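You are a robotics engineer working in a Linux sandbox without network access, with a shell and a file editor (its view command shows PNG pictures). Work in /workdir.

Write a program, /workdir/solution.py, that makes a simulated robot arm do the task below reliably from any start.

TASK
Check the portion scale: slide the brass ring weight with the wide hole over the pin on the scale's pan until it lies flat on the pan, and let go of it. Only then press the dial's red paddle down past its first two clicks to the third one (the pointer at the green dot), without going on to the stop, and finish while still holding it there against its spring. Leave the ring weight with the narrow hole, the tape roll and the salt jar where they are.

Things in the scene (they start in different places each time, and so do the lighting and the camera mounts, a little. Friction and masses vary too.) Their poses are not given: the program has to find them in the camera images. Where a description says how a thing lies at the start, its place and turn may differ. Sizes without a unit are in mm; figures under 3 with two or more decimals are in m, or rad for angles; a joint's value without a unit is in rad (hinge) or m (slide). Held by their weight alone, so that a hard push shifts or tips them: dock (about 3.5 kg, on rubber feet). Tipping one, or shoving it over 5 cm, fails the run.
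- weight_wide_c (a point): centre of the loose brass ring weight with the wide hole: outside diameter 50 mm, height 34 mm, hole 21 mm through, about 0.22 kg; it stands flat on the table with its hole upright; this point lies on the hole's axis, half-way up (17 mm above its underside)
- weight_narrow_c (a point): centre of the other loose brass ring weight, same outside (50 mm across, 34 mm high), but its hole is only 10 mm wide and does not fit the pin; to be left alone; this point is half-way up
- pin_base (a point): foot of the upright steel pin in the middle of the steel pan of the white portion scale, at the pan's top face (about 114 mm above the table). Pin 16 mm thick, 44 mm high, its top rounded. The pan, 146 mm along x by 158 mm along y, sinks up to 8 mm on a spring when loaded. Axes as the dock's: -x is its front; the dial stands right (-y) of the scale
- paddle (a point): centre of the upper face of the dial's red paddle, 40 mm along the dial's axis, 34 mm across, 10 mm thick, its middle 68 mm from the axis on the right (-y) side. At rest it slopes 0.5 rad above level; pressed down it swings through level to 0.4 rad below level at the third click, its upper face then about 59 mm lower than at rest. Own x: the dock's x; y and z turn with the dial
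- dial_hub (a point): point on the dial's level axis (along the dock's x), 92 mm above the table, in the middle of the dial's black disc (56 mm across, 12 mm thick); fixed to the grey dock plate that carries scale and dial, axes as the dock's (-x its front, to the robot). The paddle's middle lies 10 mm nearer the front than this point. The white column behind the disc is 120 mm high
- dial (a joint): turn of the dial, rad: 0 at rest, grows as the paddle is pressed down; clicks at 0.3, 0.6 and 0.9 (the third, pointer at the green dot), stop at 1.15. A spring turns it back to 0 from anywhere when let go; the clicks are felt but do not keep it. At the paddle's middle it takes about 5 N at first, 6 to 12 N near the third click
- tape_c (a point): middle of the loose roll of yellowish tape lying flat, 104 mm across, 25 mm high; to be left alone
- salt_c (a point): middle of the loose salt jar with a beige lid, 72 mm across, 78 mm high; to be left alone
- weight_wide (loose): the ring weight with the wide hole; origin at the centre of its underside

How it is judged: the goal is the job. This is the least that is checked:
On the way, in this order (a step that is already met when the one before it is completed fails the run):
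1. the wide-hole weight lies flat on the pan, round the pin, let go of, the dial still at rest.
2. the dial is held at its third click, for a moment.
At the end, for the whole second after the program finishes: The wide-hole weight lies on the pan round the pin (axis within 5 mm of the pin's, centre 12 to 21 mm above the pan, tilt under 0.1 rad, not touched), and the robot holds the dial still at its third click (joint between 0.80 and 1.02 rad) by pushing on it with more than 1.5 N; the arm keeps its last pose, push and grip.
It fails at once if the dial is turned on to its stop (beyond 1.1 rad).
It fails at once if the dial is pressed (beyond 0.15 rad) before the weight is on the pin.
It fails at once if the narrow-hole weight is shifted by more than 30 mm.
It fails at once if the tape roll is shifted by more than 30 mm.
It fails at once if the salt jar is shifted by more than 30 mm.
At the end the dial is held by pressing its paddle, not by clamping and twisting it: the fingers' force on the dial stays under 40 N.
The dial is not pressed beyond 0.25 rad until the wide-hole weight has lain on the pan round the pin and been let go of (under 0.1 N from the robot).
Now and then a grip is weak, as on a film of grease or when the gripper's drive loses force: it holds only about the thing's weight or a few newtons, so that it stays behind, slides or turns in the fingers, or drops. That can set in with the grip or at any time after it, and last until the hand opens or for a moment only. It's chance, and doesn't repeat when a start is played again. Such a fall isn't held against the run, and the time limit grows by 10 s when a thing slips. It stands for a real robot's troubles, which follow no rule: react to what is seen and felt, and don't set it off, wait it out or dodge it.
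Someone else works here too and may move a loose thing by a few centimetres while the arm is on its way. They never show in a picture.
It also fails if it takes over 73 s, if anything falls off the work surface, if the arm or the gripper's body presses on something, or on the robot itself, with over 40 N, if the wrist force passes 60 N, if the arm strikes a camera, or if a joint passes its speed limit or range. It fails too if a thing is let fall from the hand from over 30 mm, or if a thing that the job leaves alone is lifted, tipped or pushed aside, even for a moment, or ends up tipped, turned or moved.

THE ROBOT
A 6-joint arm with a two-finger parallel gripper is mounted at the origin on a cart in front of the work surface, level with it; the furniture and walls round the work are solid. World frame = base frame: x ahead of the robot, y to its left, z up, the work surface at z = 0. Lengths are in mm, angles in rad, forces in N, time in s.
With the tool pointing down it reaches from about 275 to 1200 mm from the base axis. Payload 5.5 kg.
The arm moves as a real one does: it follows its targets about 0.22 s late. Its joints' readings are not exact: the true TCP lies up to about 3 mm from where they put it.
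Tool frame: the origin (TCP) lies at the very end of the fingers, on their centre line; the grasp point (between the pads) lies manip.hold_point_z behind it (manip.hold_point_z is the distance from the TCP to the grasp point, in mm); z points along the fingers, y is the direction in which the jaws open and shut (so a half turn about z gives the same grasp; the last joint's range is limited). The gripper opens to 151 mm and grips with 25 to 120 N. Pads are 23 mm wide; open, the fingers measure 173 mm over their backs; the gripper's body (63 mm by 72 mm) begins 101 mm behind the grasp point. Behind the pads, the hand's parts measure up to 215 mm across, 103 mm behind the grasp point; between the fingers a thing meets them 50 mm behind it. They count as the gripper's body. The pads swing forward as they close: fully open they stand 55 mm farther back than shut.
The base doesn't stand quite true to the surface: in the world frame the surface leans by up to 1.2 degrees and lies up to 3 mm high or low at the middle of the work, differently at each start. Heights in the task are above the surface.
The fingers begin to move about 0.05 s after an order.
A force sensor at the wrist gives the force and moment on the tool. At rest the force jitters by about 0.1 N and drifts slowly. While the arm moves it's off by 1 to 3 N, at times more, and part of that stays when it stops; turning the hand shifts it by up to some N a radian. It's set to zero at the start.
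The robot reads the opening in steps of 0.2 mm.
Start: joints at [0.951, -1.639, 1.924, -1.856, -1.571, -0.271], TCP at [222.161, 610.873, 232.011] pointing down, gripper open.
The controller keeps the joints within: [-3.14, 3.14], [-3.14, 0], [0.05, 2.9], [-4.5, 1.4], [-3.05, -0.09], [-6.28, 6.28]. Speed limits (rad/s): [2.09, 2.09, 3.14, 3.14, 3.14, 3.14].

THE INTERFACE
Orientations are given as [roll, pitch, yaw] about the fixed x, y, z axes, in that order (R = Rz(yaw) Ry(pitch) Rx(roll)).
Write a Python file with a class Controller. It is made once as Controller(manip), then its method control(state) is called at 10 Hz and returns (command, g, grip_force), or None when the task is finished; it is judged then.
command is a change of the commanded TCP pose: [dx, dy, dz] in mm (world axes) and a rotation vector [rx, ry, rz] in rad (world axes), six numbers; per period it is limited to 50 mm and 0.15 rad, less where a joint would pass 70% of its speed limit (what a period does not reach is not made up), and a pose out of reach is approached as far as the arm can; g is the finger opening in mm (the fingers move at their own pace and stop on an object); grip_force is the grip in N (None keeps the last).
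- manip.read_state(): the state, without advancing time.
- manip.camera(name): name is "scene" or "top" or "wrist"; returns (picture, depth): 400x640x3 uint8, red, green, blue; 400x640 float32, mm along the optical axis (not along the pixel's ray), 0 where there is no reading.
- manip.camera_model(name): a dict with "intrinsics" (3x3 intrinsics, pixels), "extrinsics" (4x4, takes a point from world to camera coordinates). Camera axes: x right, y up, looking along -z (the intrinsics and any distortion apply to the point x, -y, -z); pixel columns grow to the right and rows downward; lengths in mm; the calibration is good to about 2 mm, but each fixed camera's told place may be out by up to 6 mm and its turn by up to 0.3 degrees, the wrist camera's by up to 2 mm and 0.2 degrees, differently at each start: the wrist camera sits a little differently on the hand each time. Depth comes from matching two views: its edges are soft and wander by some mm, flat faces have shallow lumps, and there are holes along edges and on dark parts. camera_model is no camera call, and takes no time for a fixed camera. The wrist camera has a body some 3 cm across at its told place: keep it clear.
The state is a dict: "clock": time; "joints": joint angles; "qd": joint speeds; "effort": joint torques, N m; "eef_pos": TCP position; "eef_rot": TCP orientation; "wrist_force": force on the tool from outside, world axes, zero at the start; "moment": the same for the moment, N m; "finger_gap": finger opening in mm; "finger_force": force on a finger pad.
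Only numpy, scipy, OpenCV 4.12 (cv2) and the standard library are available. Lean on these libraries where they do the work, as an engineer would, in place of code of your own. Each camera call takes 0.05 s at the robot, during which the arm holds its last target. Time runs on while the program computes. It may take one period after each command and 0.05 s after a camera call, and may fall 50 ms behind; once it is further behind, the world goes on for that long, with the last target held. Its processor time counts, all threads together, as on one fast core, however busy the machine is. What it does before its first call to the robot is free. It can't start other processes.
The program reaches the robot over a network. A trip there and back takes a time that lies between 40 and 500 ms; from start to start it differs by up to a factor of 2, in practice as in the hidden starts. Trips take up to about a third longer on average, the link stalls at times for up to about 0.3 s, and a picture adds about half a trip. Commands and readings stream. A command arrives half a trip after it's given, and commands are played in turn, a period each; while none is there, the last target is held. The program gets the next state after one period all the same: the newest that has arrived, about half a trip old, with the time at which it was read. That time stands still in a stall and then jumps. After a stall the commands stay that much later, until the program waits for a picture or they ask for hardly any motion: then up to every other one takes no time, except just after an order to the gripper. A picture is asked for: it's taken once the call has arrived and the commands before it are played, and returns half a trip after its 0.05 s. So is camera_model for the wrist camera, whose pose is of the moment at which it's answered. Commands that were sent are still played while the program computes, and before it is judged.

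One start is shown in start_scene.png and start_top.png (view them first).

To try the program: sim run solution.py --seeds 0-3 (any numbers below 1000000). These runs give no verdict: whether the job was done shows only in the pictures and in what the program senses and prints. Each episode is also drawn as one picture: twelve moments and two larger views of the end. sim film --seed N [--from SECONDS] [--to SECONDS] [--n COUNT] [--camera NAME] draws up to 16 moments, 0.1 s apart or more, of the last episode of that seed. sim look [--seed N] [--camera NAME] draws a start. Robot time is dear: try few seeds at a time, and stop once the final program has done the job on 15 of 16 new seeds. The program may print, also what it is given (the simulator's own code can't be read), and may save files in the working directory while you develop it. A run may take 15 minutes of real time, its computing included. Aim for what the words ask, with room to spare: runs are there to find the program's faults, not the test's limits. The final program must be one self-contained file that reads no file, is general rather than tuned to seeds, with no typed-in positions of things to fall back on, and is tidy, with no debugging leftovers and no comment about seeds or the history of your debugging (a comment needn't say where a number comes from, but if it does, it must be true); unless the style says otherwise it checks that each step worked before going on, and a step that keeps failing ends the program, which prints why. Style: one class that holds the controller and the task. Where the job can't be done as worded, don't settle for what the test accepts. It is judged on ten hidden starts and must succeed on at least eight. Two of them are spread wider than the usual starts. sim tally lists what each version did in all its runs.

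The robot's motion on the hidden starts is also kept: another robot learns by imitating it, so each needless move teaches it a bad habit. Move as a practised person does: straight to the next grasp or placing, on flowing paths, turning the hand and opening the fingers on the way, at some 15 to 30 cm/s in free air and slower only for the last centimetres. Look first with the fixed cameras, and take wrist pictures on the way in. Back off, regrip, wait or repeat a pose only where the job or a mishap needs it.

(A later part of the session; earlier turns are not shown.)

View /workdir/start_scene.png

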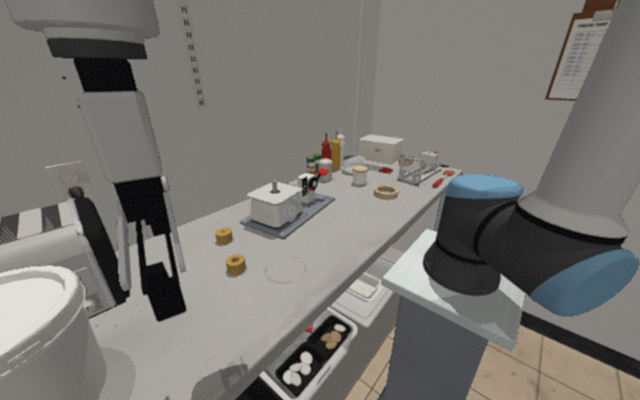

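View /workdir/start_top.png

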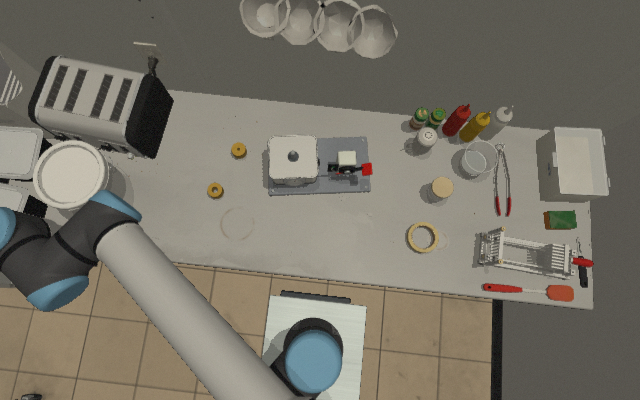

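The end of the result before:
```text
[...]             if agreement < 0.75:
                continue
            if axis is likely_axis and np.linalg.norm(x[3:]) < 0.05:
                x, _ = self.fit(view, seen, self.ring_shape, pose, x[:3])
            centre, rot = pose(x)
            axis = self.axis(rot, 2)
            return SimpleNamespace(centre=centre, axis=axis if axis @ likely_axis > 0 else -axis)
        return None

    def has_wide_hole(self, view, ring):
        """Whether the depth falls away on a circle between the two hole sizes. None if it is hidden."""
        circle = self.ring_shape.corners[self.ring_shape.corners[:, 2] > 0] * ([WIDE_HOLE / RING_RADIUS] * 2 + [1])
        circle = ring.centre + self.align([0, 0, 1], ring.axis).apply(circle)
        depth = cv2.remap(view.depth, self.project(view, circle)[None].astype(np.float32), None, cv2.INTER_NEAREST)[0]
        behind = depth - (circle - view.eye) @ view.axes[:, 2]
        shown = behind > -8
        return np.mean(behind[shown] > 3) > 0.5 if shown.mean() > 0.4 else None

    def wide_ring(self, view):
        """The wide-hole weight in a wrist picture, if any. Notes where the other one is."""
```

```bash
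cd /workdir; sim run solution.py --seeds 1000-1007
```

```text
seed 1000: ran (16.12 s, 0.15 s of it while the program computed)
  peaks (forces smoothed over 0.04 s; joint_speed as a share of its limit): {'wrist_N': 13.53, 'joint_speed': 0.29}; upsets: ['weight_wide was moved 30 mm at 2.0 s']
  printed:
      5.0 s  holding the wide-hole weight
      9.7 s  the weight lies on the pan round the pin
     14.7 s  dial at 0.90 rad, pressed with 7.5 N
seed 1001: ran (16.61 s, 0.14 s of it while the program computed)
  peaks (forces smoothed over 0.04 s; joint_speed as a share of its limit): {'wrist_N': 11.65, 'joint_speed': 0.41}; upsets: ['weight_wide was moved 31 mm at 2.5 s']
  printed:
      5.2 s  holding the wide-hole weight
     10.0 s  the weight lies on the pan round the pin
     15.2 s  dial at 0.90 rad, pressed with 9.2 N
seed 1002: ran (15.58 s, 0.16 s of it while the program computed)
  peaks (forces smoothed over 0.04 s; joint_speed as a share of its limit): {'wrist_N': 12.95, 'joint_speed': 0.34}
  printed:
      4.5 s  holding the wide-hole weight
      9.1 s  the weight lies on the pan round the pin
     14.2 s  dial at 0.87 rad, pressed with 6.6 N
seed 1003: ran (16.46 s, 0.14 s of it while the program computed)
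  peaks (forces smoothed over 0.04 s; joint_speed as a share of its limit): {'wrist_N': 11.69, 'joint_speed': 0.41}; upsets: ['weight_wide was moved 34 mm at 2.2 s']
  printed:
      4.9 s  holding the wide-hole weight
      9.5 s  the weight lies on the pan round the pin
     15.1 s  dial at 0.91 rad, pressed with 10.1 N
seed 1004: ran (15.32 s, 0.1 s of it while the program computed)
  peaks (forces smoothed over 0.04 s; joint_speed as a share of its limit): {'wrist_N': 12.9, 'joint_speed': 0.39}; upsets: ['weight_wide was moved 32 mm at 1.7 s']
  printed:
      4.3 s  holding the wide-hole weight
      9.0 s  the weight lies on the pan round the pin
     14.0 s  dial at 0.88 rad, pressed with 6.4 N
seed 1005: ran (15.3 s, 0.11 s of it while the program computed)
  peaks (forces smoothed over 0.04 s; joint_speed as a share of its limit): {'wrist_N': 12.82, 'joint_speed': 0.33}
  printed:
      4.2 s  holding the wide-hole weight
      9.1 s  the weight lies on the pan round the pin
     13.9 s  dial at 0.91 rad, pressed with 9.0 N
seed 1006: ran (16.88 s, 0.13 s of it while the program computed)
  peaks (forces smoothed over 0.04 s; joint_speed as a share of its limit): {'wrist_N': 15.74, 'joint_speed': 0.31}; upsets: ['weight_wide was moved 27 mm at 2.5 s']
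  printed:
      5.1 s  holding the wide-hole weight
      9.5 s  the weight lies on the pan round the pin
     14.7 s  dial at 0.95 rad, pressed with 14.7 N
     15.5 s  dial at 0.91 rad, pressed with 10.8 N
seed 1007: ran (16.09 s, 0.14 s of it while the program computed)
  peaks (forces smoothed over 0.04 s; joint_speed as a share of its limit): {'wrist_N': 14.11, 'joint_speed': 0.33}; upsets: ['weight_wide was moved 19 mm at 1.7 s']
  printed:
      4.6 s  holding the wide-hole weight
      9.5 s  the weight lies on the pan round the pin
     14.7 s  dial at 0.94 rad, pressed with 13.3 N
seed 1000 drawn, picture: /workdir/pics/film_48_1000.png
seed 1001 drawn, picture: /workdir/pics/film_48_1001.png
seed 1002 drawn, picture: /workdir/pics/film_48_1002.png
seed 1003 drawn, picture: /workdir/pics/film_48_1003.png
seed 1004 drawn, picture: /workdir/pics/film_48_1004.png
seed 1005 drawn, picture: /workdir/pics/film_48_1005.png
seed 1006 drawn, picture: /workdir/pics/film_48_1006.png
seed 1007 drawn, picture: /workdir/pics/film_48_1007.png
8 run
```

```bash
cd /workdir; sim run solution.py --seeds 1008-1015; python3 -c "
import cv2,glob,numpy as np
fs=[sorted(glob.glob(f'pics/film_*_{s}.png'))[-1] for s in range(1000,1016)]
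I=[cv2.resize(cv2.imread(f)[675+60:675+330,600+100:1200-80],None,fx=1.15,fy=1.15) for f in fs]
cv2.imwrite('data/m.png',np.vstack([np.hstack(I[i:i+4]) for i in range(0,16,4)]))"
```

View /workdir/data/m.png

```text
seed 1008: ran (14.62 s, 0.15 s of it while the program computed)
  peaks (forces smoothed over 0.04 s; joint_speed as a share of its limit): {'wrist_N': 12.83, 'joint_speed': 0.45}; upsets: ['weight_wide was moved 19 mm at 1.5 s']
  printed:
      4.1 s  holding the wide-hole weight
      8.3 s  the weight lies on the pan round the pin
     13.3 s  dial at 0.89 rad, pressed with 7.0 N
seed 1009: ran (16.02 s, 0.15 s of it while the program computed)
  peaks (forces smoothed over 0.04 s; joint_speed as a share of its limit): {'wrist_N': 11.71, 'joint_speed': 0.29}; upsets: ['weight_wide was moved 32 mm at 2.2 s']
  printed:
      4.8 s  holding the wide-hole weight
      9.6 s  the weight lies on the pan round the pin
     14.6 s  dial at 0.91 rad, pressed with 10.4 N
seed 1010: ran (15.03 s, 0.14 s of it while the program computed)
  peaks (forces smoothed over 0.04 s; joint_speed as a share of its limit): {'wrist_N': 15.02, 'joint_speed': 0.46}
  printed:
      4.2 s  holding the wide-hole weight
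      8.7 s  the weight lies on the pan round the pin
     13.7 s  dial at 0.94 rad, pressed with 13.8 N
seed 1011: ran (16.28 s, 0.13 s of it while the program computed)
  peaks (forces smoothed over 0.04 s; joint_speed as a share of its limit): {'wrist_N': 12.14, 'joint_speed': 0.27}; upsets: ['weight_wide was moved 32 mm at 2.1 s']
  printed:
      4.8 s  holding the wide-hole weight
      9.8 s  the weight lies on the pan round the pin
     14.9 s  dial at 0.92 rad, pressed with 10.6 N
seed 1012: ran (15.62 s, 0.11 s of it while the program computed)
  peaks (forces smoothed over 0.04 s; joint_speed as a share of its limit): {'wrist_N': 11.65, 'joint_speed': 0.44}
  printed:
      4.4 s  holding the wide-hole weight
      9.1 s  the weight lies on the pan round the pin
     14.2 s  dial at 0.91 rad, pressed with 10.7 N
seed 1013: ran (16.17 s, 0.11 s of it while the program computed)
  peaks (forces smoothed over 0.04 s; joint_speed as a share of its limit): {'wrist_N': 11.71, 'joint_speed': 0.33}; upsets: ['weight_wide was moved 30 mm at 2.3 s']
  printed:
      4.8 s  holding the wide-hole weight
      9.8 s  the weight lies on the pan round the pin
     14.8 s  dial at 0.91 rad, pressed with 10.9 N
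seed 1014: ran (19.79 s, 0.11 s of it while the program computed)
  peaks (forces smoothed over 0.04 s; joint_speed as a share of its limit): {'wrist_N': 11.86, 'joint_speed': 0.44}
  printed:
      4.6 s  holding the wide-hole weight
      5.3 s  the weight slipped out of the fingers
      6.2 s  found the wide-hole weight
      8.9 s  holding the wide-hole weight
     13.2 s  the weight lies on the pan round the pin
     18.4 s  dial at 0.89 rad, pressed with 7.7 N
seed 1015: ran (16.17 s, 0.15 s of it while the program computed)
  peaks (forces smoothed over 0.04 s; joint_speed as a share of its limit): {'wrist_N': 12.46, 'joint_speed': 0.22}; upsets: ['weight_wide was moved 29 mm at 2.1 s']
  printed:
      4.7 s  holding the wide-hole weight
      9.5 s  the weight lies on the pan round the pin
     14.8 s  dial at 0.92 rad, pressed with 9.3 N
seed 1008 drawn, picture: /workdir/pics/film_56_1008.png
seed 1009 drawn, picture: /workdir/pics/film_56_1009.png
seed 1010 drawn, picture: /workdir/pics/film_56_1010.png
seed 1011 drawn, picture: /workdir/pics/film_56_1011.png
seed 1012 drawn, picture: /workdir/pics/film_56_1012.png
seed 1013 drawn, picture: /workdir/pics/film_56_1013.png
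seed 1014 drawn, picture: /workdir/pics/film_56_1014.png
seed 1015 drawn, picture: /workdir/pics/film_56_1015.png
8 run
```

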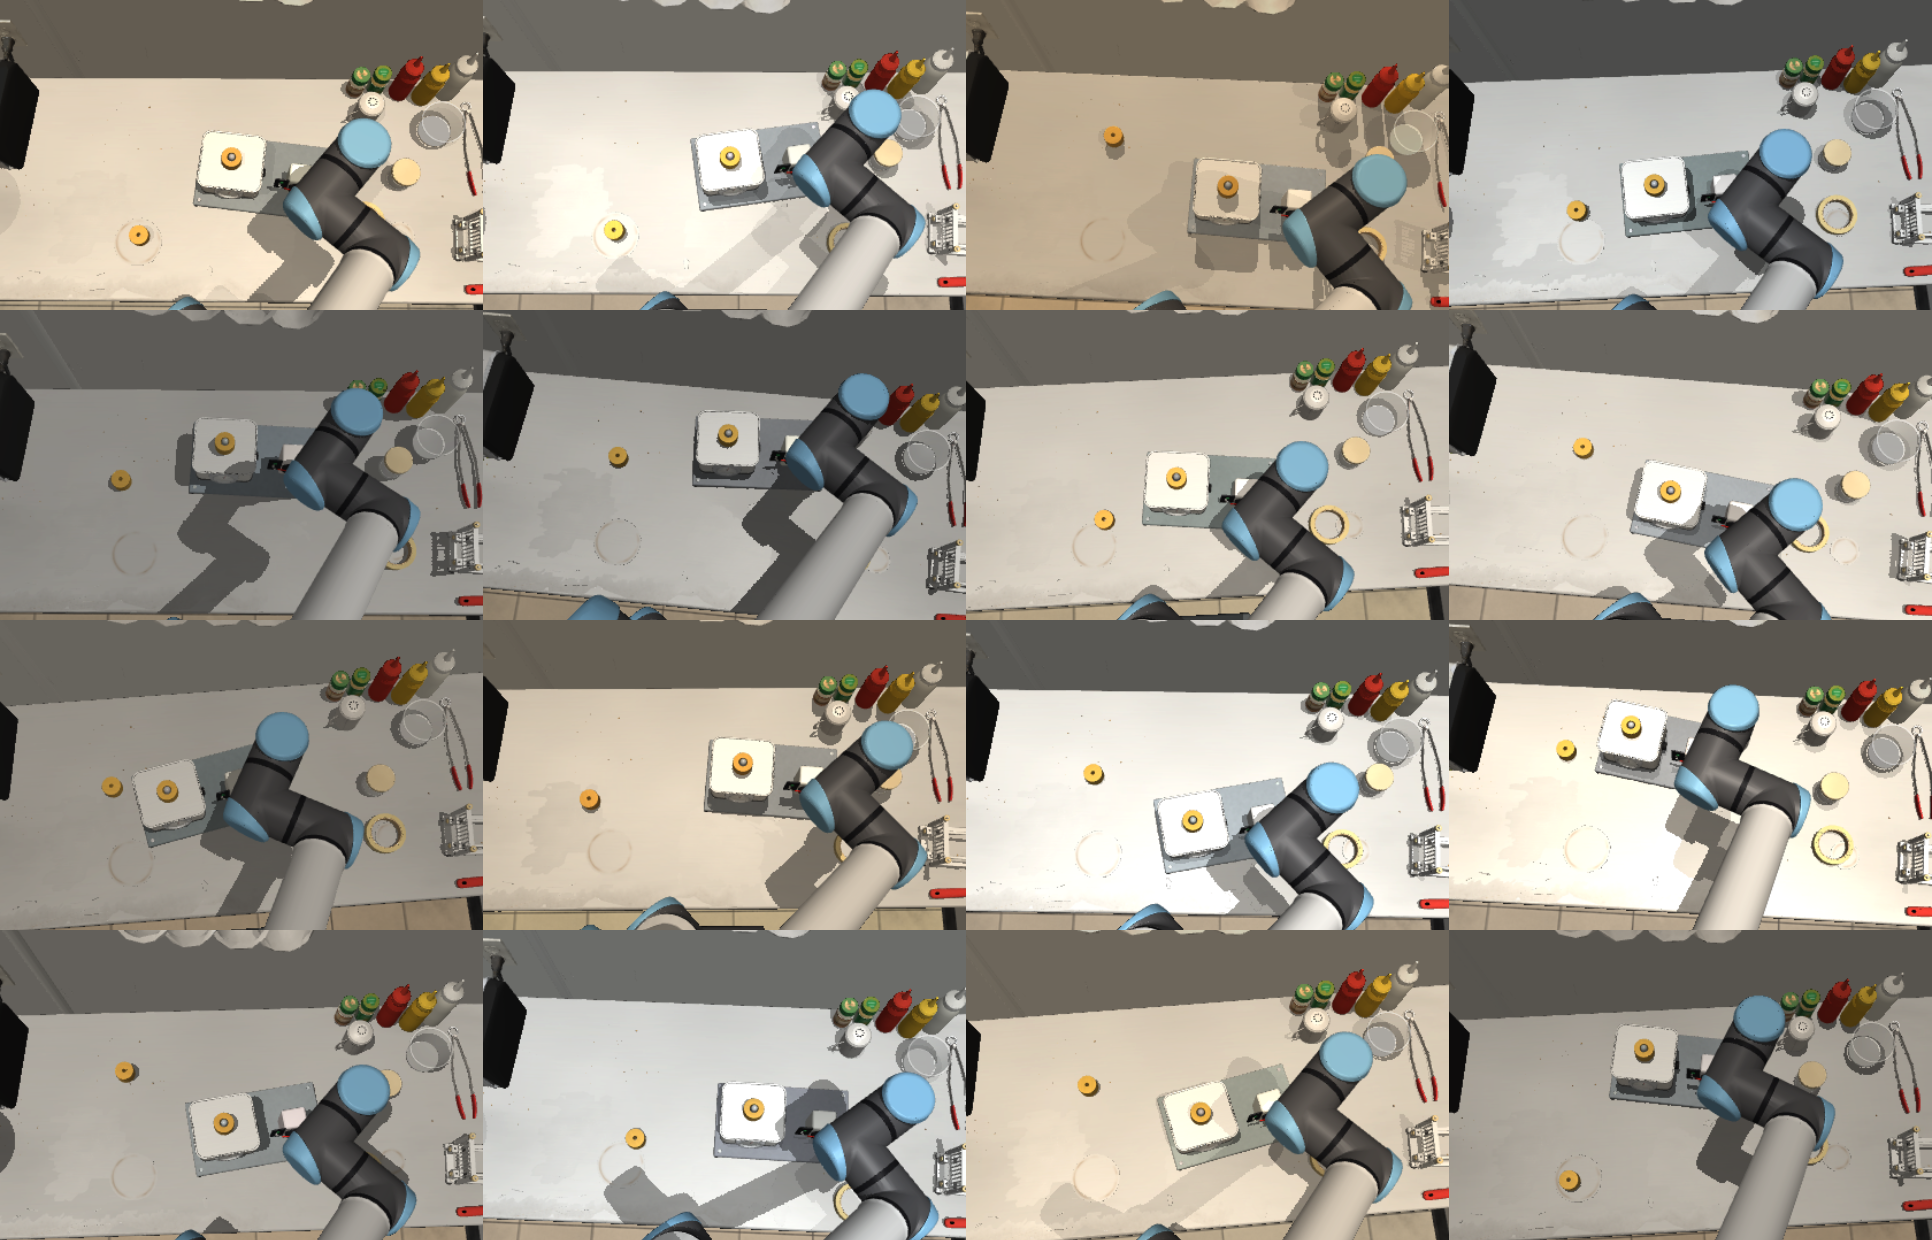

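View /workdir/pics/film_56_1014.png

```bash
cd /workdir; sim tally; mkdir -p /tmp/dev && mv probe*.py t[0-9]*.py off.py rep.py util.py dev*.py drop*.py m_*.py misctail.py data /tmp/dev/; rm -rf __pycache__; ls; grep -n -i -e seed -e 'open(' -e pickle solution.py; wc -l solution.py
```

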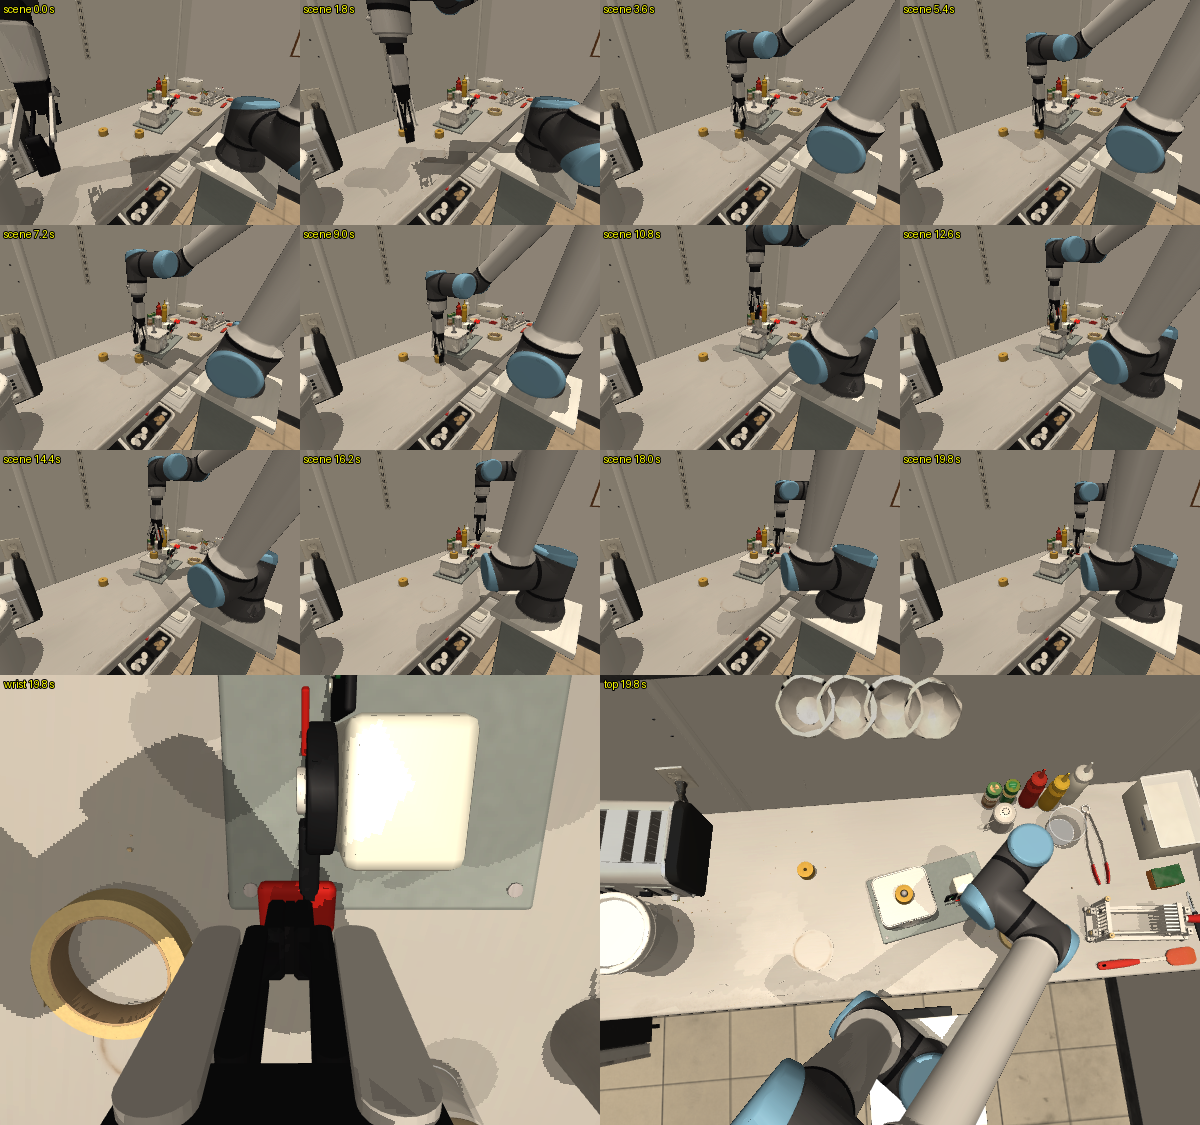

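```text
version 1, probe0.py: 12 runs, on seeds 1-12; peak wrist force 0 N, highest fall 0 mm, largest shift of a thing to be left alone 0 mm
version 2, probe1.py: 1 runs, on seeds 3; peak wrist force 1 N, highest fall 0 mm, largest shift of a thing to be left alone 0 mm
version 3, dev.py: 1 runs, on seeds 3; peak wrist force 17 N, highest fall 0 mm, largest shift of a thing to be left alone 0 mm
version 4, dev.py: 6 runs, on seeds 20-25; peak wrist force 14 N, highest fall 0 mm, largest shift of a thing to be left alone 0 mm
version 5, drop.py: 6 runs, on seeds 30-35; peak wrist force 15 N, highest fall 126 mm, largest shift of a thing to be left alone 0 mm
version 6, m_hide.py: 1 runs, on seeds 40; peak wrist force 15 N, highest fall 0 mm, largest shift of a thing to be left alone 0 mm
version 7, m_turn.py: 2 runs, on seeds 41-42; peak wrist force 13 N, highest fall 0 mm, largest shift of a thing to be left alone 0 mm
version 8, m_off.py: 1 runs, on seeds 43; peak wrist force 19 N, highest fall 0 mm, largest shift of a thing to be left alone 0 mm
version 9, drop.py: 6 runs, on seeds 44-49; peak wrist force 24 N, highest fall 182 mm, largest shift of a thing to be left alone 0 mm
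version 10, drop.py: 4 runs, on seeds 45,47-48,50; peak wrist force 24 N, highest fall 126 mm, largest shift of a thing to be left alone 0 mm
version 11, solution.py as it stands: 16 runs, on seeds 1000-1015; peak wrist force 16 N, highest fall 0 mm, largest shift of a thing to be left alone 0 mm
pics
solution.py
start_scene.png
start_top.png
863 solution.py
```

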